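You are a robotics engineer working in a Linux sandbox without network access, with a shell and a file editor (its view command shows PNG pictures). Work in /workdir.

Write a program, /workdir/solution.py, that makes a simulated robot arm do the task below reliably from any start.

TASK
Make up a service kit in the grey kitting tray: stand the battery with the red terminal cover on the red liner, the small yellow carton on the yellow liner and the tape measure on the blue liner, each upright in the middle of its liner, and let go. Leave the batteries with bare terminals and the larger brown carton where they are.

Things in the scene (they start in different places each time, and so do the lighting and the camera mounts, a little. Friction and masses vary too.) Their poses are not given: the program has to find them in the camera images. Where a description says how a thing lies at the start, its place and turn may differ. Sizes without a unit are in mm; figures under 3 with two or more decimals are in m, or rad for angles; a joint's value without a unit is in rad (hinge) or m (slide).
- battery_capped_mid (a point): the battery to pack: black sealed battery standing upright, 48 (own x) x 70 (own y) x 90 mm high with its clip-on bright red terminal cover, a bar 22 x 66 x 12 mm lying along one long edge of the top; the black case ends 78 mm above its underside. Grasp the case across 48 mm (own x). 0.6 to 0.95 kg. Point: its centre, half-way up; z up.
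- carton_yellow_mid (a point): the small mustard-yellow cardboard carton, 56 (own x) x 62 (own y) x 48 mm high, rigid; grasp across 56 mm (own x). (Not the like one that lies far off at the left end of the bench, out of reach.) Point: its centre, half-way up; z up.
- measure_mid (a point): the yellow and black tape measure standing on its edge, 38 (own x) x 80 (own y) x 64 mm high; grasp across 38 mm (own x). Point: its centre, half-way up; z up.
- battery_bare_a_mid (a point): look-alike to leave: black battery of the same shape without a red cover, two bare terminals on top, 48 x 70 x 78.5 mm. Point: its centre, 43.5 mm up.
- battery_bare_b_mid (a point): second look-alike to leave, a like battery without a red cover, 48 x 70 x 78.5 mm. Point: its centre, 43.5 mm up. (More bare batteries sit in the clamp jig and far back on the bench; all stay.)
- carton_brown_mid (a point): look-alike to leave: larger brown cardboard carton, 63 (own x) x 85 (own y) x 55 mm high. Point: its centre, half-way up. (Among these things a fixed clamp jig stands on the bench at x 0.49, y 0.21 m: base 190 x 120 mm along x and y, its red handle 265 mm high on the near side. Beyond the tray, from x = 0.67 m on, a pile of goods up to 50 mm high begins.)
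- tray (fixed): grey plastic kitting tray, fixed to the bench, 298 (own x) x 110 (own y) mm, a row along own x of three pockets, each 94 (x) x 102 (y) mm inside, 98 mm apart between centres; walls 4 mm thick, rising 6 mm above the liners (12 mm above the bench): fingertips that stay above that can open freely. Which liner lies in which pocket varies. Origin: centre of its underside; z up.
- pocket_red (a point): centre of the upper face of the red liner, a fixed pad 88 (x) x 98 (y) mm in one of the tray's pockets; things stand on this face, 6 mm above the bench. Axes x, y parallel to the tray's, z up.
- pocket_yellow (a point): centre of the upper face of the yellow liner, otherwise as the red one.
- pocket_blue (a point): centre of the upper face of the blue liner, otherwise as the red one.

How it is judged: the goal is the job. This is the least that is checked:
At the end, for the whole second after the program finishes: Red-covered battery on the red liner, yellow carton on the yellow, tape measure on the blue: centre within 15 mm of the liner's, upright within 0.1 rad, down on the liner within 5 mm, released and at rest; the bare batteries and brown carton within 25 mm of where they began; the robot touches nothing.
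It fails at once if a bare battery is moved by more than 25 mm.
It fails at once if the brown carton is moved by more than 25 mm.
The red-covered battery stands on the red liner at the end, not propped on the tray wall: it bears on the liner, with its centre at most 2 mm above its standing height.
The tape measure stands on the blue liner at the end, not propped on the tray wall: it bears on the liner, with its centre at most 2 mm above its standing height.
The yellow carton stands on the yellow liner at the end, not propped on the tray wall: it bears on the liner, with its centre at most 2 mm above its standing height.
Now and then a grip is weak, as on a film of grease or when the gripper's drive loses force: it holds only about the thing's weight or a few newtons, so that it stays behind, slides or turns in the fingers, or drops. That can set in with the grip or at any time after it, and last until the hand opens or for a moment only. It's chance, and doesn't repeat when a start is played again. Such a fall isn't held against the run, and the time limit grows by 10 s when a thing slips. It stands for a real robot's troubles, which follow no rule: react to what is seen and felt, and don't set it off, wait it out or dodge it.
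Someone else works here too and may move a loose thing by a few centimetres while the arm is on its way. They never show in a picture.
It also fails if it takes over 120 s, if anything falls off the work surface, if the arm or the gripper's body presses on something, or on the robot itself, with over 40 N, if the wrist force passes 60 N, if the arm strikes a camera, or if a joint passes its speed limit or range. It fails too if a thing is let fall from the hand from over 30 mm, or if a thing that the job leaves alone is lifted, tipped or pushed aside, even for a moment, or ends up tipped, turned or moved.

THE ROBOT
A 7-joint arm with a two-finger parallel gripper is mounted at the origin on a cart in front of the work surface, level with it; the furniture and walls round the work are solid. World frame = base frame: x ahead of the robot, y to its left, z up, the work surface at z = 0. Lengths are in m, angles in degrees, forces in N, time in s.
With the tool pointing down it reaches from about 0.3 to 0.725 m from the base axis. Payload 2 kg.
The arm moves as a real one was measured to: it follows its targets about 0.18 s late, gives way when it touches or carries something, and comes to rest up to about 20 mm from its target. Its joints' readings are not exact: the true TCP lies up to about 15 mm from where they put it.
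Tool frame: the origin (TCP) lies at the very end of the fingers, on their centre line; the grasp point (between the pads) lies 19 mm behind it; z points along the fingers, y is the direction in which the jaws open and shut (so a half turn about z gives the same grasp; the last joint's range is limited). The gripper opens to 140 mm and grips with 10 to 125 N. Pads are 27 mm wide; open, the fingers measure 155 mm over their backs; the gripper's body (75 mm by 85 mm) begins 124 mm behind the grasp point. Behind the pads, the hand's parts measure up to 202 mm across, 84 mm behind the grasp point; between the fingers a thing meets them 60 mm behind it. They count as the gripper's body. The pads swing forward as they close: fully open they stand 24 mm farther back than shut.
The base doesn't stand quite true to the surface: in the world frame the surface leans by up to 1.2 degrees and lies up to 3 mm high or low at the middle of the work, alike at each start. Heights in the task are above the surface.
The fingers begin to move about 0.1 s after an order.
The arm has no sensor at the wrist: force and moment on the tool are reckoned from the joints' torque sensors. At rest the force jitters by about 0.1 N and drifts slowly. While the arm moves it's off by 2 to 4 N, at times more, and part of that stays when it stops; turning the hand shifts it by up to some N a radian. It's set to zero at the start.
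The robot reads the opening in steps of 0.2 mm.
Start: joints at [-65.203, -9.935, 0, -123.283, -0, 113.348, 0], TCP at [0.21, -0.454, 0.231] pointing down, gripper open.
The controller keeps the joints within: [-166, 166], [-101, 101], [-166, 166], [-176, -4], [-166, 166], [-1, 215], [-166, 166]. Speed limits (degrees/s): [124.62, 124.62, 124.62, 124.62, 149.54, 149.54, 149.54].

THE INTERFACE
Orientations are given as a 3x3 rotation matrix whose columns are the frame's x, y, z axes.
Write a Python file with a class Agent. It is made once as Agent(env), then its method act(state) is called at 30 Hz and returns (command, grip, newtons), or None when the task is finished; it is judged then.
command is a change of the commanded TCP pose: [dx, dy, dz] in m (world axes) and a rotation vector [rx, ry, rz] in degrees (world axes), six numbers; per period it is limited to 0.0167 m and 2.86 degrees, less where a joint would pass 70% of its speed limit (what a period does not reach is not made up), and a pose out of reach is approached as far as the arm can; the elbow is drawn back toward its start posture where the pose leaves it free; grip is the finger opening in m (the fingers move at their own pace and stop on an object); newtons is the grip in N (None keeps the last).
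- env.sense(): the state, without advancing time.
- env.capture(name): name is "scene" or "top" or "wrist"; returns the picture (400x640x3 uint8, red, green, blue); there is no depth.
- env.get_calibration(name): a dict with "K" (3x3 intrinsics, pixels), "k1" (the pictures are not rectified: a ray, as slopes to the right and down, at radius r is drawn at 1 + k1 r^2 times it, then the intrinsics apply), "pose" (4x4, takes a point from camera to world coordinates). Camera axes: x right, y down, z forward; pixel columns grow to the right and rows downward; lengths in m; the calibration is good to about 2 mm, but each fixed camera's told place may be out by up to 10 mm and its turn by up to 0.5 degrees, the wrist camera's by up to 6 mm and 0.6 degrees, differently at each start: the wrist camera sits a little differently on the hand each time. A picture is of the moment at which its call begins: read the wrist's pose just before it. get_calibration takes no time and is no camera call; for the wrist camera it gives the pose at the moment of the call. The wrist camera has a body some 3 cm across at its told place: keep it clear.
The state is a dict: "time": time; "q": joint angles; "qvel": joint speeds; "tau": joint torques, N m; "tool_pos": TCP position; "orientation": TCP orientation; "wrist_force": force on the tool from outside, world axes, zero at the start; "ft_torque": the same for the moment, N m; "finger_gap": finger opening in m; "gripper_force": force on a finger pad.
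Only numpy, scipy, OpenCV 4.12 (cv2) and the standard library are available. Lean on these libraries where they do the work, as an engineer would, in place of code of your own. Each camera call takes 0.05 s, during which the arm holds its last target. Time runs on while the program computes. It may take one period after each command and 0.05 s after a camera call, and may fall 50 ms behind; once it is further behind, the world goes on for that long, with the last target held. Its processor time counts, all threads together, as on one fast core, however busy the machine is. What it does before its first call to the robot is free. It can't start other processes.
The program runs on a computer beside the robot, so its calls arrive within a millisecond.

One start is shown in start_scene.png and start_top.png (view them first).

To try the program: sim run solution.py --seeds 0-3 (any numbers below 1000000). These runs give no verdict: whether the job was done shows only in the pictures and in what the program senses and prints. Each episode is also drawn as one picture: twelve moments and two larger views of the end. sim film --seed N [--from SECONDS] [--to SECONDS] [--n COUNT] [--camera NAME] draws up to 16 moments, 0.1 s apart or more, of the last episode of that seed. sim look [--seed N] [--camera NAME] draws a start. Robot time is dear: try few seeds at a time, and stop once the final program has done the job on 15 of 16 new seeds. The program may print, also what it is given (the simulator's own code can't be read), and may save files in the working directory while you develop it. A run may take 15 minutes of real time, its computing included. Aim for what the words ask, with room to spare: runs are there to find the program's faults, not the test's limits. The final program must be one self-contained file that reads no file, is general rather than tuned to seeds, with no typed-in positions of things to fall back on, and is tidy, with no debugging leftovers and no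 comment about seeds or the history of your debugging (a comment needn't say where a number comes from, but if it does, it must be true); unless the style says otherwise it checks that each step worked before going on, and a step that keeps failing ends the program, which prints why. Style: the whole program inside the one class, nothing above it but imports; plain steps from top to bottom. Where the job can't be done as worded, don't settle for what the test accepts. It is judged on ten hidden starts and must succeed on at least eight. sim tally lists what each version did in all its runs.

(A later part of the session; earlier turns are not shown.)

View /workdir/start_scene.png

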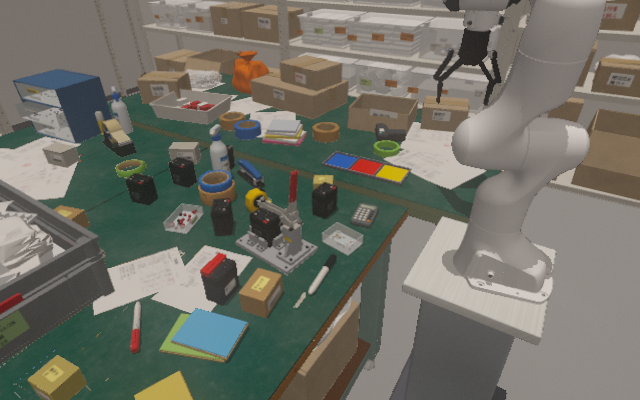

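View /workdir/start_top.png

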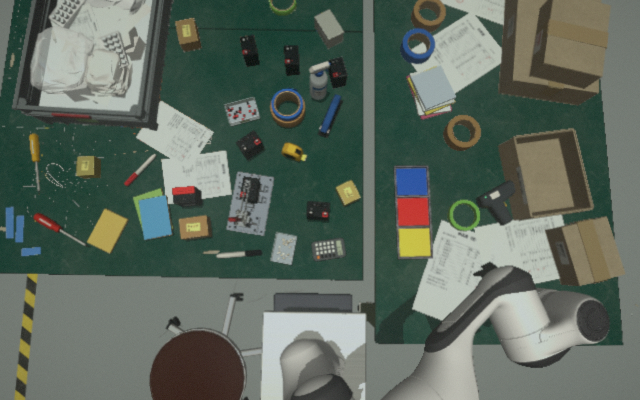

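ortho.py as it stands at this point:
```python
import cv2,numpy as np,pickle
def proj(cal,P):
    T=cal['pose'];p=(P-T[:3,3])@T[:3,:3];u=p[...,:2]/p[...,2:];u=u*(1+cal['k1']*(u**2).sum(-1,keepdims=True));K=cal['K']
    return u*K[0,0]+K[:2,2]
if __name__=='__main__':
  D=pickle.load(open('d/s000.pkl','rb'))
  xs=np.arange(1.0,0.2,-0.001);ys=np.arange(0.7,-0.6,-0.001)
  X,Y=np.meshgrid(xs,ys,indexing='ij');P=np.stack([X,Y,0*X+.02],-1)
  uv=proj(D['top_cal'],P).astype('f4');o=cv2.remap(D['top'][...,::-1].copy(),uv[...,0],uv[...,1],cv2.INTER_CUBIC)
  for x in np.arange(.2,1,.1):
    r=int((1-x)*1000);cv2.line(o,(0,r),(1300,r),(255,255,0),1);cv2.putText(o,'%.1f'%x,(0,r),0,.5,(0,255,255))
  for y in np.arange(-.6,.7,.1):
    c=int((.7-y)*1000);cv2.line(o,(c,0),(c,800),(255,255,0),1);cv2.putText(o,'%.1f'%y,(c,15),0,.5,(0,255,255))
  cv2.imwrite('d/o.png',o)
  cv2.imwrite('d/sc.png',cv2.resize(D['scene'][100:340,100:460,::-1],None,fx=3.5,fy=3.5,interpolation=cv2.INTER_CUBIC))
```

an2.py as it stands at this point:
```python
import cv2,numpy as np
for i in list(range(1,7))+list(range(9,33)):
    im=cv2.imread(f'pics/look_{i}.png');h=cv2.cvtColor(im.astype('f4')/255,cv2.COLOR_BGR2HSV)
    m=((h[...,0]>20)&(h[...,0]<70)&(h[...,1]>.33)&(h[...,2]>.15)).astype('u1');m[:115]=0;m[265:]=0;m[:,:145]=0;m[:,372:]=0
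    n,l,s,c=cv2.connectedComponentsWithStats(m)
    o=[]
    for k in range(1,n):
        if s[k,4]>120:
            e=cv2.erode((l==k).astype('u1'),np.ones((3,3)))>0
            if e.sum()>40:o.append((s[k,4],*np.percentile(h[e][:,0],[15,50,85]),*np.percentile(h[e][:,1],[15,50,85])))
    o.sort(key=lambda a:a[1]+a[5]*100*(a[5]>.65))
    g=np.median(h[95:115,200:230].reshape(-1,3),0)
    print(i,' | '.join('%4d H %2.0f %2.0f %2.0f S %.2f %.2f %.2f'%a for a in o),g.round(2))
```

```bash
cd /workdir; cat > solution.py <<'E'
import itertools
from collections import deque
from types import SimpleNamespace

import cv2
import numpy as np
from scipy import ndimage, sparse
from scipy.optimize import least_squares
from scipy.sparse.csgraph import dijkstra
from scipy.spatial.distance import cdist
from scipy.spatial.transform import Rotation, Slerp


class Agent:
    """Packs the battery, the yellow carton and the tape measure into the tray.

    Poses are 4x4 matrices; lengths are in m unless said otherwise. Steps that
    move the robot are generators which yield one command per period.
    """

    class Setback(Exception):
        """A step did not work; the message says why."""

    RATE = 30
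    ATTEMPTS = 5
    HOVER = 0.15            # TCP height for travelling empty and for looking
    CARRY = 0.045           # underside of a load: above the tray and flat clutter
    TRAVEL_GAP = 0.10
    CELL = 0.004            # height map of the bench
    MAP_ORIGIN = np.array([0.1, -0.75])
    MAP_SHAPE = (200, 376)
    JIG = np.array([0.49, 0.21])

    def __init__(self, env):
        self.env = env
        self.things = self.make_things()
        self.cells = self.MAP_ORIGIN + self.CELL * np.moveaxis(np.indices(self.MAP_SHAPE), 0, -1)
        self.mount_error = np.eye(4)
        self.state = env.sense()
        self.target = self.hand()
        self.past_targets = deque([self.target] * 6, maxlen=6)
        self.gap, self.newtons = 0.14, 40
        self.steps = self.job()

    def act(self, state):
        self.state = state
        try:
            return next(self.steps, None)
        except self.Setback as why:
            print(f"Stopped: {why}")
            return None

    # ------------------------------------------------------------------ the job

    def job(self):
        top = self.look("top")
        self.find_tray(top)
        for thing in self.things:
            self.find_from_above(top, thing)
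        self.clutter = np.zeros(self.MAP_SHAPE)
        self.map_clutter(top, self.things, np.ones(self.MAP_SHAPE, bool))
        self.calibrate_wrist_camera()
        yield from self.measure_tray()

        # Nearest first, which clears the way for the others.
        self.things.sort(key=lambda t: np.linalg.norm(t.pose[:2, 3] - self.tray[:2, 3]))
        for thing in self.things:
            yield from self.pack(thing)
        print("Kit complete.")

    def pack(self, thing):
        for _ in range(self.ATTEMPTS):
            try:
                yield from self.locate(thing)
                if self.is_packed(thing):
                    return
                yield from self.pick(thing)
                yield from self.place(thing)
                yield from self.locate(thing)
                if self.is_packed(thing):
                    return
                raise self.Setback("it does not stand in the middle of its liner")
            except self.Setback as why:
                print(f"{self.state['time']:.1f} s, {thing.name}: {why}")
                yield from self.back_off()
        raise self.Setback(f"could not pack the {thing.name} in {self.ATTEMPTS} attempts")

    def measure_tray(self):
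        yaw = min((self.yaw(self.tray) + turn for turn in (-90, 90, 270)),
                  key=lambda y: abs((y - self.yaw(self.target) + 180) % 360 - 180))
        yield from self.travel(self.viewpoint(self.tray[:3, 3], yaw))
        self.tray, quality = self.fit(self.look("wrist"), self.liners, self.tray,
                                      (20, 20, 15, 1, 1, 5), reach=40)
        if quality < 0.4:
            raise self.Setback("the wrist camera does not see the tray where the top camera did")

    def locate(self, thing):
        """Look at the thing from close above; update its pose and the map round it."""
        position = thing.pose[:3, 3]
        yaw = self.yaw(self.target)
        if np.linalg.norm(position[:2] - self.target[:2, 3]) > 0.06:
            yaw = self.yaw(self.choose_grasp(thing).hand)
        yield from self.travel(self.viewpoint(position, yaw))
        view = self.look("wrist")
        pose, quality = self.search(view, thing, position, 0.15)
        if quality < 0.45:
            raise self.Setback("not seen where it was expected")
        thing.pose = pose
        nearby = np.linalg.norm(self.cells - pose[:2, 3], axis=-1) < 0.14
        known = ndimage.maximum_filter(self.clutter, 21) > 0
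        self.map_clutter(view, self.things, nearby & known)

    def pick(self, thing):
        grasp = self.choose_grasp(thing)
        if grasp.room < 0.002:
            raise self.Setback("no room for the fingers")
        rise = thing.pose[2, 3] + self.half_height(thing) + 0.015 - grasp.hand[2, 3]
        yield from self.travel(self.raised(grasp.hand, max(rise, 0.115 - grasp.hand[2, 3])), grasp.opening)
        yield from self.move(self.raised(grasp.hand, rise), 0.15, limit=15)
        yield from self.settle()

        # A last look before the fingers go down: someone may have moved it.
        pose, quality = self.fit(self.look("wrist"), thing.parts, thing.pose, (10, 10, 4, 0, 0, 8), reach=16)
        if quality < 0.4 or np.linalg.norm(pose[:2, 3] - thing.pose[:2, 3]) > 0.009:
            raise self.Setback("it has moved")
        hand = pose @ np.linalg.inv(thing.pose) @ grasp.hand
        thing.pose = pose
        yield from self.move(self.raised(hand, rise - 0.005), 0.1)
        yield from self.move(hand, 0.09, limit=12)
        yield from self.settle()

        yield from self.set_fingers(0, thing.newtons)
        if abs(self.state["finger_gap"] - grasp.width) > 0.006:
            raise self.Setback(f"the fingers closed to {1000 * self.state['finger_gap']:.0f} mm")
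        thing.width = self.state["finger_gap"]
        thing.held = np.linalg.inv(hand) @ thing.pose
        thing.held[1, 3] = 0
        yield from self.move(self.raised(hand, self.CARRY), 0.12)
        yield from self.wait(0.3)
        self.check_load(thing)

    def place(self, thing):
        seat = self.choose_seat(thing)
        yield from self.travel(self.raised(seat @ np.linalg.inv(thing.held), self.CARRY), load=thing)
        self.check_load(thing)
        hand = seat @ np.linalg.inv(thing.held)
        yield from self.move(self.raised(hand, 0.014), 0.1)
        yield from self.settle()
        yield from self.touch_down(hand)
        thing.pose = self.hand() @ thing.held
        yield from self.back_off()

    def touch_down(self, hand):
        """Lower the load slowly until the surface takes its weight."""
        readings = []
        while self.target[2, 3] > hand[2, 3] - 0.016:
            yield self.command(self.raised(self.target, -0.018 / self.RATE), trim=(1, 1, 0))
            readings.append(self.state["wrist_force"][2])
            if len(readings) > 10 and readings[-1] > np.median(readings[5:10]) + 7:
                return
        raise self.Setback("it did not come to bear on the surface")

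    def back_off(self):
        """Let go of whatever is between the fingers and rise clear of it."""
        if self.gap == 0:
            yield from self.set_fingers(min(self.state["finger_gap"] + 0.02, 0.14))
        yield from self.move(self.raised(self.target, max(0.115 - self.target[2, 3], 0)), 0.2)

    def check_load(self, thing):
        """Measure how the thing sits in the hand."""
        hand = self.hand()
        view = self.look("wrist")
        view.pose = np.linalg.inv(hand) @ view.pose
        held, quality = self.fit(view, thing.parts, thing.held, (8, 1, 5, 0.5, 5, 1), reach=10)
        thing.pose = hand @ thing.held
        print('   held', round(self.state['time'],1), thing.name, np.round(held[:3,3]*1e3,1), np.round(self.difference(held,thing.held)[3:],1), round(quality,2), round(self.state['finger_gap']*1e3,1), np.round(self.state['wrist_force'],1))
        if self.state["finger_gap"] < thing.width - 0.008:
            raise self.Setback("it slipped out of the fingers")
        if quality > 0.4:
            thing.held = held

    def is_packed(self, thing):
        on_liner = np.linalg.inv(self.liner_pose(thing)) @ thing.pose
        corners = self.apply(on_liner, np.vstack([part[0] for part in thing.parts]))
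        middle = self.apply(on_liner, thing.middle)
        print('   on liner', thing.name, np.round(middle*1e3,1), round(self.yaw(on_liner),1))
        return (on_liner[2, 2] > 0.99 and np.linalg.norm(middle[:2]) < 0.009
                and np.all(np.abs(corners[:, :2]) < (0.046, 0.050)))

    # ---------------------------------------------------------------- planning

    def choose_grasp(self, thing):
        """The grasp with most room round the hand, preferring a deep, central one."""
        obstacles = self.obstacles(thing)
        centre = thing.pose[:3, 3]
        floor = centre[2] - self.half_height(thing)
        depth = max(0.02, 2 * self.half_height(thing) - 0.062)
        options = []
        for axis, sign in itertools.product(range(3), (1, -1)):
            jaws = sign * thing.pose[:3, axis]
            yaw = np.degrees(np.arctan2(jaws[1], jaws[0])) + 90
            if abs(jaws[2]) > 0.5 or abs(self.wrist_turn(centre, yaw)) > 150:
                continue
            for spare, up, along in itertools.product((0.015, 0.011, 0.008), (0, 0.01), (0, -0.009, 0.009)):
                hand = self.pointing_down((*centre[:2], floor + depth + up), yaw) @ self.pose((along, 0, 0))
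                opening = thing.size[axis] + 2 * spare
                room = self.room(self.apply(hand, self.hand_points(opening)), obstacles)
                merit = (min(room - 0.002, spare) + 0.03 * min(room, 0.04) - 0.15 * (up + abs(along))
                         - 0.006 * (axis > 0) - 1e-5 * abs(self.wrist_turn(centre, yaw - 0) - 35))
                options.append(SimpleNamespace(hand=hand, opening=opening, width=thing.size[axis],
                                               room=room, merit=merit))
        return max(options, key=lambda option: option.merit)

    def choose_seat(self, thing):
        """The thing's pose on its liner, turned so that the hand has room."""
        obstacles = self.obstacles(thing)
        options = []
        for turn in (0, 90, 180, 270):
            seat = (self.liner_pose(thing) @ self.pose((0, 0, thing.size[2] / 2), (0, 0, turn))
                    @ self.pose(-thing.middle))
            hand = seat @ np.linalg.inv(thing.held)
            twist = self.wrist_turn(hand[:3, 3], self.yaw(hand))
            room = self.room(self.apply(hand, self.hand_points(thing.width + 0.02)), obstacles)
            turning = abs(twist - self.wrist_turn(self.target[:3, 3], self.yaw(self.target)))
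            if abs(twist) < 150:
                options.append((min(room, 0.014) - thing.crosswise * (turn % 180 > 0) - 1e-5 * turning, seat))
        return max(options, key=lambda option: option[0])[1]

    def plan_route(self, goal, load):
        """Waypoints to the goal that stay low and go round tall things where they can."""
        start = self.target
        turn = Rotation.from_euler("z", -self.yaw(start), degrees=True).as_matrix() @ start[:3, :3]
        body = self.hand_points(max(self.state["finger_gap"], self.gap))
        lowest = min(start[2, 3], goal[2, 3])
        if load:
            body = np.vstack([body, self.apply(load.held, self.box(*np.outer(load.size, (-530, 0, 530))))])
        body = body @ turn.T
        if load:
            lowest = self.CARRY - body[:, 2].min()
        heights = cv2.dilate(self.height_map(load), cv2.getStructuringElement(cv2.MORPH_ELLIPSE, (11, 11)))

        def needed(xy, yaw):
            c, s = np.cos(np.radians(yaw)), np.sin(np.radians(yaw))
            spots = xy[..., None, :] + body[:, :2] @ np.array([[c, s], [-s, c]])
            i, j = np.moveaxis(np.rint((spots - self.MAP_ORIGIN) / self.CELL).astype(int), -1, 0)
            under = heights[np.clip(i, 0, self.MAP_SHAPE[0] - 1), np.clip(j, 0, self.MAP_SHAPE[1] - 1)]
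            return np.maximum((under - body[:, 2]).max(-1) + 0.02, lowest)

        ends = np.array([(*T[:2, 3], self.azimuth(T[:3, 3]) - self.wrist_turn(T[:3, 3], self.yaw(T)))
                         for T in (start, goal)])
        if np.linalg.norm(ends[1, :2] - ends[0, :2]) < 0.1:
            path = np.linspace(*ends, 20)
        else:
            path = self.cheapest_path(ends, lambda xy, yaw: needed(xy, yaw) - lowest)

        # Heights: level over each obstacle, with ramps before and after it.
        run = np.r_[0, np.cumsum(np.linalg.norm(np.diff(path, axis=0) * (1, 1, 0.001), axis=1))]
        z = np.array([needed(point[:2], point[2]) for point in path])
        z = (z - 1.5 * np.maximum(np.abs(run - run[:, None]) - 0.02, 0)).max(1)
        z = np.maximum(z, np.interp(run, (0, run[-1] + 1e-9), (min(start[2, 3], self.HOVER), goal[2, 3])))
        route = [self.pose((x, y, h), (0, 0, yaw)) @ self.pose(turn=turn) for (x, y, yaw), h in zip(path, z)]
        return route + ([goal] if load else [self.raised(goal, z[-1] - goal[2, 3])])

    def cheapest_path(self, ends, climb):
        """Smoothed shortest path over x, y and yaw, on which height costs extra."""
        step = np.array([0.016, 0.016, 15])
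        low = np.array([0.28, min(ends[:, 1]) - 0.16, min(ends[:, 2]) - 75])
        high = np.array([0.72, max(ends[:, 1]) + 0.16, max(ends[:, 2]) + 75])
        nodes = np.stack(np.meshgrid(*map(np.arange, low, high, step), indexing="ij"), -1)
        shape = nodes.shape[:3]
        x, y, yaw = np.moveaxis(nodes, -1, 0)
        cost = 1 + 60 * np.stack([climb(nodes[:, :, 0, :2], angle) for angle in yaw[0, 0]], -1)
        cost += 150 * np.maximum(0.345 - x, 0)                       # the bench's near edge
        cost += 1000 * np.maximum(np.hypot(x, y) - 0.71, 0)
        cost += 100 * (np.abs(np.degrees(np.arctan2(y, x)) - yaw) > 150)
        index = np.arange(cost.size).reshape(shape)
        links = []
        for offset in ((1, 0, 0), (0, 1, 0), (1, 1, 0), (1, -1, 0), (0, 0, 1)):
            a = tuple(slice(max(-d, 0), n - max(d, 0)) for d, n in zip(offset, shape))
            b = tuple(slice(max(d, 0), n - max(-d, 0)) for d, n in zip(offset, shape))
            weight = (cost[a] + cost[b]) * np.linalg.norm(np.multiply(offset, (1, 1, 1.5)))
            links.append((weight.ravel(), index[a].ravel(), index[b].ravel()))
        weight, a, b = map(np.concatenate, zip(*links))
        graph = sparse.csr_matrix((weight, (a, b)), shape=(cost.size, cost.size))
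        node, last = (np.ravel_multi_index(np.rint((end - low) / step).astype(int), shape, mode="clip")
                      for end in ends)
        towards_goal = dijkstra(graph, directed=False, indices=last, return_predecessors=True)[1]
        path = [ends[0]]
        while towards_goal[node] != last:
            node = towards_goal[node]
            path.append(nodes.reshape(-1, 3)[node])
        path = np.pad(path + [ends[1]], ((4, 4), (0, 0)), mode="edge")
        return ndimage.gaussian_filter1d(path, 1.5, axis=0, mode="nearest")

    def viewpoint(self, position, yaw):
        """Hand pose from which the fingers hide nothing near the position."""
        if abs(self.wrist_turn(position, yaw)) > 150:
            yaw += 180
        return self.pointing_down((*position[:2], self.HOVER), yaw) @ self.pose((0.05, 0, 0))

    def height_map(self, without):
        heights = self.clutter.copy()
        offset = np.abs(self.cells - self.JIG)
        heights[np.all(offset < (0.105, 0.072), axis=-1)] = 0.045       # jig base
        heights[np.all(offset < (0.09, 0.04), axis=-1)] = 0.15          # clamp
        heights[np.linalg.norm(self.cells - self.JIG + (0.075, 0), axis=-1) < 0.025] = 0.27     # handle
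        for thing in self.things:
            if thing is not without:
                under = self.footprint(thing.pose, thing.size / 2 + 0.002)
                heights[under] = np.maximum(heights[under], 2 * self.half_height(thing) + 0.006)
        return heights

    def obstacles(self, without):
        heights = self.height_map(without)
        return np.c_[self.cells[heights > 0], heights[heights > 0]]

    def footprint(self, pose, half_size):
        corners = self.apply(pose, self.box(*np.outer(half_size, (-1000, 1000))))[:, :2]
        cells = np.rint((corners - self.MAP_ORIGIN) / self.CELL).astype(np.int32)
        mask = np.zeros(self.MAP_SHAPE, np.uint8)
        return cv2.fillConvexPoly(mask, cv2.convexHull(cells[:, ::-1].copy()), 1) > 0

    @staticmethod
    def room(points, obstacles):
        """Least distance from the points to the obstacle columns (x, y, height)."""
        near = obstacles[np.all((obstacles[:, :2] > points[:, :2].min(0) - 0.04)
                                & (obstacles[:, :2] < points[:, :2].max(0) + 0.04), axis=1)]
        above = np.maximum(points[:, 2:] - near[:, 2], 0)
        return np.sqrt((cdist(points[:, :2], near[:, :2], "sqeuclidean") + above ** 2).min(initial=1))

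    # ------------------------------------------------------------------ shapes

    def make_things(self):
        """Each thing is drawn as convex parts of one colour each, the uppermost first."""
        def prism(half_width, profile):
            return np.array([(x, y, z) for x in (-half_width, half_width) for y, z in profile]) / 1000

        def thing(name, liner, size, newtons, crosswise, blob, parts, middle=(0, 0, 0)):
            return SimpleNamespace(name=name, liner=liner, size=np.array(size) / 1000, newtons=newtons,
                                   crosswise=crosswise, blob=blob, parts=parts, middle=np.array(middle) / 1000)

        case = np.vstack([prism(11, [(-33, -32), (33, -32), (33, 13), (17, 32), (-19, 32), (-33, 16)]),
                          prism(17, [(-29, -32), (29, -32), (29, 11), (15, 26), (-16, 26), (-29, 14)])])
        return [
            thing("battery", "red", (48, 70, 90), 80, 0.004, (0, "red"),
                  [(self.box((2, 24), (-33, 33), (33, 45)), "red"),
                   (self.box((-24, 24), (-35, 35), (-45, 33)), "black")]),
            thing("carton", "yellow", (56, 62, 48), 40, 0.001, (0, "mustard"),
                  [(self.box((-28, 28), (-31, 31), (-24, 24)), "mustard")]),
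            thing("tape measure", "blue", (38, 66, 64), 50, 0.012, (1, "gold"),
                  [(self.box((-7, 7), (17, 31), (17, 29)), "black"), (case, "gold"),
                   (self.box((-10, 10), (33, 47), (-30, -28)), "yellow")], middle=(0, 5, 0))]

    def hand_parts(self, gap):
        """Fingers and their links as convex parts in the tool frame."""
        half = 500 * gap
        tip = np.sqrt(100 ** 2 - (half - 5) ** 2) - 100
        parts = []
        for side in (-1, 1):
            parts.append(self.box((-14, 14), side * np.array([half, half + 9]), (tip, tip - 75)))
            parts.append(np.vstack([self.box((-20, 20), side * np.array([half, half + 33]), (tip - 70,)),
                                    self.box((-20, 20), (side * 10, side * 65), (-150,))]))
        return parts

    def hand_points(self, gap):
        """Points on the outside of the hand, its camera and the wrist, in the tool frame."""
        parts = self.hand_parts(gap)
        middles = [(part[:4] + part[4:]) / 2 for part in parts] + [(part[::2] + part[1::2]) / 2 for part in parts[::2]]
        return np.vstack(parts + middles + [self.box((-38, 38), (-43, 0, 43), (-143,)),
                                            self.box((-92, -74, -56), (-9, 9, 27), (-205,)),
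                                            self.box((-45, 0, 45), (-45, 0, 45), (-240,))])

    def liner_pose(self, thing):
        return self.tray @ self.pose(self.liner_offsets[thing.liner])

    @staticmethod
    def half_height(thing):
        return np.abs(thing.pose[2, :3]) @ thing.size / 2

    # ------------------------------------------------------------------ seeing

    def look(self, camera):
        """Take a picture and sort its pixels by colour."""
        self.state = self.env.sense()
        hand, calibration = self.hand(), self.env.get_calibration(camera)
        view = self.make_view(self.env.capture(camera), calibration)
        if camera == "wrist":
            view.pose = hand @ self.mount_error @ np.linalg.inv(hand) @ view.pose
            for part in self.hand_parts(self.state["finger_gap"]):
                self.blank(view.clear, self.project(view, self.apply(hand, part)))
            view.clear = cv2.erode(view.clear, np.ones((5, 5)))
        return view

    @staticmethod
    def make_view(image, calibration):
        rgb = image.astype(np.float32)
        soft = cv2.GaussianBlur(rgb, (0, 0), 0.6)
        hue, sat, val = cv2.split(cv2.cvtColor(soft, cv2.COLOR_RGB2HSV))
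        yellow = (hue > 39) & (hue < 72) & (sat > 0.25) & (val > 35)
        masks = dict(red=((hue < 14) | (hue > 345)) & (sat > 0.42) & (val > 55),
                     blue=(hue > 208) & (hue < 240) & (sat > 0.4) & (val > 50),
                     brown=(hue > 22) & (hue <= 39) & (sat > 0.3) & (val > 35),
                     black=(val < 80) & (soft[..., 1] - soft[..., 0] < 3 + 0.14 * val) & (sat * val < 8 + 0.2 * val),
                     yellow=yellow, mustard=yellow & (sat < 0.56), gold=yellow & (sat > 0.5))
        colour = {name: mask.astype(np.float32) for name, mask in masks.items()}
        colour["shade"] = -np.log(val + 10)
        return SimpleNamespace(rgb=rgb, colour=colour, clear=np.ones_like(val), **calibration)

    def calibrate_wrist_camera(self):
        """Find how the camera really sits on the hand from where it sees the open fingertips."""
        view = self.look("wrist")
        view.pose = np.linalg.inv(self.hand()) @ view.pose
        view.clear[:] = 1
        view.clear[292:] = 0
        tips = [(np.vstack([self.box((-11, 11), (side * 70, side * 76.5), (-24,)),
                            self.box((-11, 13), (side * 70, side * 78), (-64,))]), "shade") for side in (-1, 1)]
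        seen, quality = self.fit(view, tips, np.eye(4), (6, 6, 4, 0, 0, 0.6), reach=22)
        print('   mount', np.round(self.difference(seen,np.eye(4))*(1e3,1e3,1e3,1,1,1),1), round(quality,2))
        if quality < 0.3:
            raise self.Setback("the wrist camera does not see the fingertips")
        self.mount_error = np.linalg.inv(seen)

    def find_tray(self, view):
        """The tray is a red, a yellow and a blue patch of a liner's size in a row."""
        names = ("red", "yellow", "blue")
        patches = [[p for p, area in self.blobs(view, name, 0.006) if 0.004 < area < 0.011] for name in names]
        best = 0.3
        for row in map(np.array, itertools.product(*patches)):
            distances = cdist(row, row)
            if abs(distances.max() - 0.196) > 0.03 or abs(distances.sum() / 2 - 0.392) > 0.05:
                continue
            first, last = np.unravel_index(distances.argmax(), (3, 3))
            offsets = {name: (0.098 * ((i == last) - 1.0 * (i == first)), 0, 0) for i, name in enumerate(names)}
            liners = [(self.box((-44, 44), (-49, 49), (0,)) + offsets[name], name) for name in names]
            guess = self.pose(row.mean(0), (0, 0, self.azimuth(row[last] - row[first])))
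            pose, quality = self.fit(view, liners, guess, (20, 20, 0, 0, 0, 10), reach=4)
            if quality > best:
                best, self.tray, self.liners, self.liner_offsets = quality, pose, liners, offsets
        if best == 0.3:
            raise self.Setback("the top camera does not see the tray")

    def find_from_above(self, view, thing):
        thing.pose, quality = self.search(view, thing, np.zeros(3), 0.75)
        print('   top', thing.name, np.round(thing.pose[:3,3],3), round(self.yaw(thing.pose)), round(quality,2))
        if quality < 0.35:
            raise self.Setback(f"the top camera does not see the {thing.name}")

    def search(self, view, thing, near, radius):
        """The pose, within the radius, that best explains a patch of the thing's colour."""
        part, colour = thing.blob
        corners = thing.parts[part][0]
        face = np.prod(np.ptp(corners, axis=0)[:2])
        found = [(None, 0)]
        for spot, area in self.blobs(view, colour, corners[:, 2].mean() + thing.size[2] / 2):
            if np.linalg.norm(spot[:2] - near[:2]) > radius or not 0.55 * face < area < 3.5 * face:
                continue
            guesses = []
            for yaw in range(0, 360, 15):
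                guess = self.pose(degrees=(0, 0, yaw))
                guess[:3, 3] = spot - self.apply(guess, corners).mean(0)
                guesses.append((self.contrast(view, self.outline(view, thing.parts, guess)), guess))
            for _, guess in sorted(guesses, key=lambda g: -g[0])[:5]:
                found.append(self.fit(view, thing.parts, guess, (15, 15, 6, 0, 0, 15), reach=4))
        if hasattr(thing, "pose"):
            found.append(self.fit(view, thing.parts, thing.pose, (15, 15, 4, 0, 0, 10), reach=10))
        return max(found, key=lambda f: f[1])

    def blobs(self, view, colour, z):
        """Place and area of each patch of the colour, taken to lie at height z."""
        mask = cv2.morphologyEx(view.colour[colour].astype(np.uint8), cv2.MORPH_OPEN, np.ones((3, 3)))
        for contour in cv2.findContours(mask, cv2.RETR_EXTERNAL, cv2.CHAIN_APPROX_SIMPLE)[0]:
            moments = cv2.moments(cv2.convexHull(contour))
            if moments["m00"] > 40:
                spot = self.unproject(view, (moments["m10"] / moments["m00"], moments["m01"] / moments["m00"]), z)
                scale = (spot - view.pose[:3, 3]) @ view.pose[:3, 2] / view.K[0, 0]
                yield spot, (moments["m00"] + cv2.arcLength(contour, True) / 2) * scale ** 2

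    def outline(self, view, parts, pose):
        """For each part: points on its visible outline, their pixels, outward normals, its colour."""
        found, clear = [], view.clear.copy()
        for corners, colour in parts:
            uv = self.project(view, self.apply(pose, corners))
            a = cv2.convexHull(uv.astype(np.float32), returnPoints=False)[:, 0]
            b = np.roll(a, -1)
            sides = uv[b] - uv[a]
            lengths = np.linalg.norm(sides, axis=1)
            starts = np.r_[0, np.cumsum(lengths)]
            along = np.arange(0.5, starts[-1], max(1.5, starts[-1] / 100))
            k = np.searchsorted(starts, along) - 1
            share = ((along - starts[k]) / lengths[k])[:, None]
            points = corners[a[k]] * (1 - share) + corners[b[k]] * share
            normals = sides[k, ::-1] * (1, -1) / lengths[k, None]
            pixels = self.project(view, self.apply(pose, points))
            keep = self.sample(clear, pixels[None])[0] > 0.99
            if keep.any():
                found.append((points[keep], pixels[keep], normals[keep], view.colour[colour]))
            self.blank(clear, uv)
        return found

    def contrast(self, view, outline, shifts=np.zeros((1, 2))):
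        """How much more of its colour lies inside the outline than outside, for each image shift."""
        total, count = np.zeros(len(shifts)), 1
        for _, pixels, normals, colour in outline:
            at = pixels + shifts[:, None]
            for width in (1.5, 4):
                step = self.sample(colour, at - width * normals) - self.sample(colour, at + width * normals)
                total += np.clip(step, -0.6, 0.6).sum(1)
            count += len(pixels)
        return total / count

    def fit(self, view, parts, guess, sigma, reach):
        """Pull the model's outline on to the edges in the picture.

        sigma: how far the guess may be out (mm, degrees); reach: how far to search (pixels).
        Returns the pose and the share of the outline that lies on an edge of the right colour.
        """
        scale = np.multiply(sigma, (0.001, 0.001, 0.001, 1, 1, 1))
        shifts = np.indices((2 * reach + 1,) * 2).reshape(2, -1).T - reach
        shifts = shifts[np.all(shifts % (1 + reach // 12) == 0, axis=1)]
        merit = self.contrast(view, self.outline(view, parts, guess), shifts) - 1e-3 * np.hypot(*shifts.T)
        shift, pose, x = shifts[merit.argmax()], guess, np.zeros(6)

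        for width in (7, 4, 2.5, 2.5):
            offsets = np.arange(-width, width + 0.1, 0.5)
            rows = [np.zeros((0, 8))]
            for points, pixels, normals, colour in self.outline(view, parts, pose):
                n = normals[:, None]
                line = (pixels + shift)[:, None] + offsets[:, None] * n
                step = self.sample(colour, line - 1.5 * n) - self.sample(colour, line + 1.5 * n)
                edge = np.linalg.norm(self.sample(view.rgb, line - 0.7 * n)
                                      - self.sample(view.rgb, line + 0.7 * n), axis=-1)
                merit = np.minimum(step, 0.8) * np.sqrt(edge) * np.exp(-0.5 * (offsets / width) ** 2)
                best = np.arange(len(points)), merit.argmax(1)
                rows.append(np.c_[points, normals, line[best], step[best]])
            rows = np.vstack(rows)
            edges = rows[rows[:, 7] > 0.3]
            if len(edges) < 12:
                return guess, 0

            def misfit(x):
                pixels = self.project(view, self.apply(self.nudged(guess, x * scale), edges[:, :3]))
                return ((pixels - edges[:, 5:7]) * edges[:, 3:5]).sum(1)

            x = least_squares(lambda x: np.r_[np.arcsinh(misfit(x) * 4 / width) * width / 4, 2 * x],
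                              x, method="lm", ftol=1e-3, xtol=1e-3).x
            pose, shift = self.nudged(guess, x * scale), 0
        return pose, np.exp(-0.5 * (misfit(x) / 1.2) ** 2).sum() / len(rows)

    def map_clutter(self, view, things, region):
        """Enter the tall things that must be left alone into the height map, where the view shows them."""
        def seen(mask, heights):
            spots = [np.dstack([self.cells, np.full(self.MAP_SHAPE, z)]) for z in heights]
            return np.all([self.sample(mask, self.project(view, spot)) > 0.5 for spot in spots], axis=0)

        def solid(mask, heights):
            pixels = 2 * int(0.008 * view.K[0, 0] / view.pose[2, 3]) + 1
            columns = seen(cv2.morphologyEx(mask, cv2.MORPH_CLOSE, np.ones((pixels, pixels))), heights)
            return cv2.morphologyEx(columns.astype(np.uint8), cv2.MORPH_OPEN, np.ones((5, 5)))

        colour = view.colour
        heights = np.maximum(0.085 * solid(np.maximum(colour["black"], colour["red"]), (0.04, 0.075)),
                             0.06 * solid(np.maximum(colour["brown"], colour["yellow"]), (0.03, 0.052)))
        for thing in things:
            heights[self.footprint(thing.pose, thing.size / 2 + 0.012)] = 0
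        heights[self.footprint(self.tray, np.array([0.16, 0.066, 0]))] = 0
        region = region & seen(view.clear, (0.03, 0.075))
        self.clutter[region] = heights[region]

    def project(self, view, points):
        p = (points - view.pose[:3, 3]) @ view.pose[:3, :3]
        slope = p[..., :2] / np.maximum(p[..., 2:], 0.01)
        r2 = np.minimum((slope ** 2).sum(-1, keepdims=True), 2)
        return slope * (1 + view.k1 * r2) * np.diag(view.K)[:2] + view.K[:2, 2]

    @staticmethod
    def unproject(view, pixel, z):
        slope = cv2.undistortPoints(np.array([[pixel]], float), view.K, np.array([view.k1, 0, 0, 0]))
        ray = view.pose[:3, :3] @ np.append(slope, 1)
        return view.pose[:3, 3] + ray * (z - view.pose[2, 3]) / ray[2]

    @staticmethod
    def sample(image, pixels):
        return cv2.remap(image, pixels.astype(np.float32), None, cv2.INTER_LINEAR)

    @staticmethod
    def blank(mask, pixels):
        cv2.fillConvexPoly(mask, cv2.convexHull(np.rint(pixels).astype(np.int32)), 0)

    # ------------------------------------------------------------------ moving

    def command(self, target, trim=(1, 1, 1)):
        """One period's command. On the trimmed axes it also works off the arm's sag and friction."""
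        error = self.difference(self.past_targets[0], self.hand())
        error = np.clip(error, -np.repeat((0.005, 1), 3), np.repeat((0.005, 1), 3))
        step = self.difference(target, self.target) + 0.09 * error * np.r_[trim, [max(trim)] * 3]
        self.target = target
        self.past_targets.append(target)
        return step, self.gap, self.newtons

    def travel(self, goal, gap=TRAVEL_GAP, load=None):
        if load is None:
            self.gap = gap
        yield from self.follow(self.plan_route(goal, load), 0.25 if load else 0.35, 25, load)
        yield from self.settle(0.003)

    def move(self, goal, speed, limit=25):
        yield from self.follow([goal], speed, limit)

    def follow(self, route, speed, limit, load=None):
        """Move smoothly through the poses; stop if the force changes by over the limit (N)."""
        route = np.array([self.target] + route)
        turns = Rotation.from_matrix(route[:, :3, :3])
        times = np.hypot(np.linalg.norm(np.diff(route[:, :3, 3], axis=0), axis=1) / speed,
                         np.degrees((turns[1:] * turns[:-1].inv()).magnitude()) / 75)
        times = np.r_[0, np.cumsum(times + 1e-6)]
        clock = np.clip(np.arange(-4, times[-1] * self.RATE + 5) / self.RATE, 0, times[-1])
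        positions = np.array([np.interp(clock, times, axis) for axis in route[:, :3, 3].T]).T
        positions = ndimage.uniform_filter1d(positions, 9, axis=0, mode="nearest")
        clock = np.clip(ndimage.uniform_filter1d(clock, 9, mode="nearest"), 0, times[-1])
        force = self.state["wrist_force"]
        for i, (position, turn) in enumerate(zip(positions, Slerp(times, turns)(clock).as_matrix())):
            yield self.command(self.pose(position, turn=turn))
            if np.linalg.norm(self.state["wrist_force"] - force) > limit:
                yield from self.recoil()
                raise self.Setback("the hand met something")
            if load and (i % 12 == 11 or self.state["finger_gap"] < load.width - 0.008):
                self.check_load(load)

    def recoil(self):
        """Take the target back to where the hand is."""
        back = self.difference(self.hand(), self.target)
        periods = int(np.linalg.norm(back[:3]) / 0.012) + 1
        for _ in range(periods):
            yield self.command(self.nudged(self.target, back / periods), trim=(0, 0, 0))
        yield from self.wait(0.2, trim=(0, 0, 0))

    def settle(self, tolerance=0.0012):
        calm = 0
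        for _ in range(int(1.5 * self.RATE)):
            yield self.command(self.target)
            error = self.difference(self.target, self.hand())
            calm = calm + 1 if np.linalg.norm(error[:3]) < tolerance and np.linalg.norm(error[3:]) < 1 else 0
            if calm == 4:
                return
        if np.linalg.norm(error[:3]) > 0.008:
            raise self.Setback("the arm does not reach its target")

    def wait(self, seconds, trim=(1, 1, 1)):
        for _ in range(round(seconds * self.RATE)):
            yield self.command(self.target, trim)

    def set_fingers(self, gap, newtons=40):
        """Order an opening and wait until the fingers have stopped."""
        self.gap, self.newtons = gap, newtons
        gaps = []
        while len(gaps) < 10 or np.ptp(gaps[-5:]) > 0.0005 and len(gaps) < 2 * self.RATE:
            yield self.command(self.target, trim=(0, 0, 0))
            gaps.append(self.state["finger_gap"])

    # ---------------------------------------------------------------- geometry

    def hand(self):
        return self.pose(self.state["tool_pos"], turn=self.state["orientation"])

    @staticmethod
    def pose(position=(0, 0, 0), degrees=(0, 0, 0), turn=None):
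        T = np.eye(4)
        T[:3, :3] = cv2.Rodrigues(np.radians(np.array(degrees, float)))[0] if turn is None else turn
        T[:3, 3] = position
        return T

    def pointing_down(self, position, yaw):
        return self.pose(position, (0, 0, yaw)) @ self.pose(degrees=(180, 0, 0))

    def raised(self, pose, dz):
        return self.pose((0, 0, dz)) @ pose

    def nudged(self, pose, change):
        return self.pose(pose[:3, 3] + change[:3], change[3:]) @ self.pose(turn=pose[:3, :3])

    @staticmethod
    def difference(a, b):
        """The shift and turn (degrees) that take pose b to pose a."""
        return np.r_[a[:3, 3] - b[:3, 3], Rotation.from_matrix(a[:3, :3] @ b[:3, :3].T).as_rotvec(degrees=True)]

    @staticmethod
    def apply(pose, points):
        return points @ pose[:3, :3].T + pose[:3, 3]

    @staticmethod
    def box(xs, ys, zs):
        """All points with these coordinates, given in mm."""
        return np.array(list(itertools.product(xs, ys, zs)), float) / 1000

    @staticmethod
    def azimuth(vector):
        return np.degrees(np.arctan2(vector[1], vector[0]))

    def yaw(self, pose):
        return self.azimuth(pose[:3, 0])

    def wrist_turn(self, position, yaw):
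        """About what the last joint reads with the hand there."""
        return (self.azimuth(position) - yaw + 180) % 360 - 180
E
cat > devtail.py <<'E'


import pickle, time as _t, traceback
_Base = Agent
class Agent(_Base):
    def __init__(s, env):
        s.recs=[]; s.log=[]; s.msgs=[]
        super().__init__(env)
    def look(s, camera):
        v=super().look(camera); v.rec=dict(cam=camera,t=s.state['time'],img=v.rgb.astype('u1'),K=v.K,k1=v.k1,pose=v.pose.copy(),hand=s.hand(),gap=s.state['finger_gap'],clear=v.clear>0,fits=[]); s.recs.append(v.rec); return v
    def fit(s,view,parts,guess,sigma,reach):
        p,q=super().fit(view,parts,guess,sigma,reach); view.rec['fits'].append((q,view.rec['pose']@np.linalg.inv(view.pose)@p,parts)); return p,q
    def map_clutter(s,view,*a):
        super().map_clutter(view,*a); view.rec['map']=s.height_map(None).astype('f2')
    def act(s,st):
        try: r=super().act(st)
        except Exception: traceback.print_exc(); print(traceback.format_exc()); r=None
        s.log.append((st,s.target,s.gap))
        if r is None or st['time']>118 and len(s.log)%30==0:
            import hashlib
            p=s.things[0].pose[:2,3] if 0 else None
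            name='%s'%hashlib.md5(s.recs[0]['pose'].round(4).tobytes()).hexdigest()[:5]
            pickle.dump((s.recs,s.log),open('/workdir/d/r_%s.pkl'%name,'wb')); print('log',name)
        return r
E
cat > mk.sh <<'E'
cat solution.py devtail.py > dev.py; sim run dev.py --seeds $1
E
cat > toptest.py <<'E'
import pickle,cv2,numpy as np,time,sys,glob
from solution import Agent
D=pickle.load(open('d/s000.pkl','rb'))
class Env:
    def sense(s):return D['state']
O=[]
for i in list(range(1,7))+list(range(9,33)):
    a=Agent(Env());v=a.make_view(cv2.imread(f'pics/look_{i}.png')[...,::-1],D['top_cal']);t=time.time();print(i)
    try:
        a.find_tray(v)
        for th in a.things:a.find_from_above(v,th)
    except a.Setback as e: print(e);continue
    a.clutter=np.zeros(a.MAP_SHAPE);a.map_clutter(v,a.things,np.ones(a.MAP_SHAPE,bool));print(time.time()-t)
    o=cv2.resize(v.rgb.astype('u1')[...,::-1],None,fx=2,fy=2)
    for P,T in [(th.parts,th.pose) for th in a.things]+[(a.liners,a.tray)]:
        for C,_ in P: cv2.polylines(o,[cv2.convexHull(np.rint(a.project(v,a.apply(T,C))*2+.5).astype('i4'))],True,(255,0,255),1)
    m=a.clutter>0;uv=(a.project(v,np.c_[a.cells[m],a.clutter[m]*.9])*2).astype(int);uv=uv[(uv>0).all(1)&(uv<(1280,800)).all(1)];o[uv[:,1],uv[:,0]]=(255,255,0)
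    O.append(o[200:560,290:940])
for k in (0,1):cv2.imwrite(f'd/m{k}.png',np.vstack([np.hstack(O[i:i+3]) for i in range(15*k,min(15*k+15,len(O)-2),3)]))
E
python3 toptest.py | paste - - - - - 
```

View /workdir/d/m1.png

```text
1	   top battery [0.622 0.147 0.044] 150 0.91	   top carton [0.448 0.019 0.023] -16 0.94	   top tape measure [ 0.553 -0.051  0.032] -168 0.79	0.29123902320861816
2	   top battery [0.529 0.424 0.044] -4 0.92	   top carton [ 0.485 -0.055  0.023] 92 0.93	   top tape measure [0.63  0.227 0.032] -145 0.74	0.1772913932800293
3	   top battery [0.387 0.366 0.044] -32 0.85	   top carton [0.543 0.414 0.023] 90 0.75	   top tape measure [0.642 0.095 0.031] -149 0.81	0.24036765098571777
4	   top battery [ 0.546 -0.08   0.044] 163 0.89	   top carton [0.663 0.175 0.023] -71 0.93	   top tape measure [0.417 0.353 0.031] 149 0.78	0.4155445098876953
5	   top battery [0.583 0.044 0.045] 120 0.85	   top carton [ 0.411 -0.067  0.023] 166 0.93	   top tape measure [0.505 0.384 0.032] 169 0.79	0.40408825874328613
6	   top battery [0.635 0.219 0.043] 82 0.85	   top carton [ 0.475 -0.048  0.023] 114 0.81	   top tape measure [0.516 0.364 0.031] -156 0.7	0.5030059814453125
9	   top battery [0.568 0.015 0.044] -56 0.92	   top carton [ 0.621 -0.072  0.023] 109 0.77	   top tape measure [0.418 0.375 0.031] 154 0.82	0.2623610496520996
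10	   top battery [0.538 0.429 0.044] 15 0.88	   top carton [ 0.676 -0.071  0.023] -136 0.84	   top tape measure [0.422 0.371 0.031] 180 0.81	0.3099970817565918
11	   top battery [0.46  0.029 0.045] 121 0.92	   top carton [0.534 0.402 0.023] -20 0.85	   top tape measure [0.601 0.241 0.031] -171 0.76	0.34728574752807617
12	   top battery [0.455 0.339 0.044] -149 0.83	   top carton [0.605 0.197 0.023] -155 0.85	   top tape measure [ 0.452 -0.042  0.031] -153 0.75	0.42425084114074707
13	   top battery [0.493 0.368 0.043] 98 0.77	   top carton [0.526 0.077 0.023] -24 0.8	   top tape measure [ 0.463 -0.006  0.031] 175 0.7	0.26462340354919434
14	   top battery [0.621 0.275 0.044] -52 0.91	   top carton [ 0.433 -0.038  0.023] 47 0.96	   top tape measure [0.515 0.362 0.032] 153 0.77	0.34318995475769043
15	   top battery [0.654 0.186 0.043] -106 0.85	   top carton [ 0.575 -0.022  0.023] 164 0.8	   top tape measure [0.531 0.368 0.032] 169 0.72	0.31906843185424805
16	   top battery [0.659 0.139 0.044] -147 0.87	   top carton [0.632 0.034 0.023] 39 0.83	   top tape measure [0.4   0.364 0.031] 156 0.85	0.31194591522216797
17	   top battery [ 0.44  -0.016  0.045] 28 0.94	   top carton [ 0.528 -0.008  0.024] -68 0.92	   top tape measure [0.392 0.363 0.031] 149 0.79	0.22829079627990723
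18	   top battery [0.473 0.39  0.045] -19 0.87	   top carton [0.379 0.378 0.023] -85 0.9	   top tape measure [ 0.447 -0.012  0.031] -164 0.76	0.3568265438079834
19	   top battery [0.447 0.024 0.045] -35 0.94	   top carton [0.463 0.317 0.023] -98 0.84	   top tape measure [ 0.574 -0.046  0.031] -170 0.71	0.4304695129394531
20	   top battery [0.541 0.382 0.044] -17 0.9	   top carton [0.434 0.359 0.023] 18 0.79	   top tape measure [0.665 0.086 0.031] 172 0.73	0.19612360000610352
21	   top battery [0.506 0.314 0.044] 58 0.83	   top carton [0.619 0.12  0.023] -57 0.92	   top tape measure [ 0.579 -0.042  0.031] -172 0.75	0.2266380786895752
22	   top battery [ 0.494 -0.032  0.044] 149 0.86	   top carton [0.3   0.385 0.023] 9 0.9	   top tape measure [0.633 0.094 0.031] 170 0.68	0.37960100173950195
23	   top battery [0.599 0.123 0.044] -6 0.9	   top carton [0.356 0.378 0.023] 158 0.94	   top tape measure [ 0.58  -0.026  0.031] -150 0.75	0.24053049087524414
24	   top battery [ 0.582 -0.085  0.044] -38 0.92	   top carton [0.562 0.331 0.023] 18 0.68	   top tape measure [0.385 0.374 0.032] 171 0.82	0.27995991706848145
25	   top battery [ 0.525 -0.02   0.044] -77 0.92	   top carton [0.531 0.324 0.022] -54 0.8	   top tape measure [0.38  0.351 0.031] -180 0.79	0.29343509674072266
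26	   top battery [0.527 0.389 0.044] 147 0.83	   top carton [0.505 0.023 0.023] -161 0.91	   top tape measure [0.639 0.251 0.031] -173 0.72	0.2521228790283203
27	   top battery [0.598 0.022 0.044] -117 0.88	   top carton [ 0.574 -0.072  0.023] 71 0.83	   top tape measure [ 0.452 -0.037  0.031] 175 0.76	0.30521702766418457
28	   top battery [0.351 0.389 0.044] 85 0.89	   top carton [0.607 0.062 0.023] 6 0.9	   top tape measure [0.558 0.371 0.031] 162 0.77	0.3139770030975342
29	   top battery [0.597 0.073 0.044] -109 0.89	   top carton [0.626 0.164 0.023] 113 0.93	   top tape measure [ 0.438 -0.001  0.031] 159 0.82	0.47282886505126953
30	   top battery [0.609 0.323 0.044] -59 0.74	   top carton [ 0.654 -0.074  0.023] 65 0.91	   top tape measure [0.534 0.401 0.031] -157 0.65	0.25850772857666016
31	   top battery [0.533 0.034 0.045] -103 0.91	   top carton [0.526 0.371 0.023] 132 0.88	   top tape measure [0.624 0.267 0.031] -145 0.77	0.3061561584472656
32	   top battery [ 0.516 -0.056  0.044] 39 0.94	   top carton [ 0.419 -0.057  0.023] -174 0.91	   top tape measure [0.371 0.36  0.032] 162 0.77	0.2198317050933838
```

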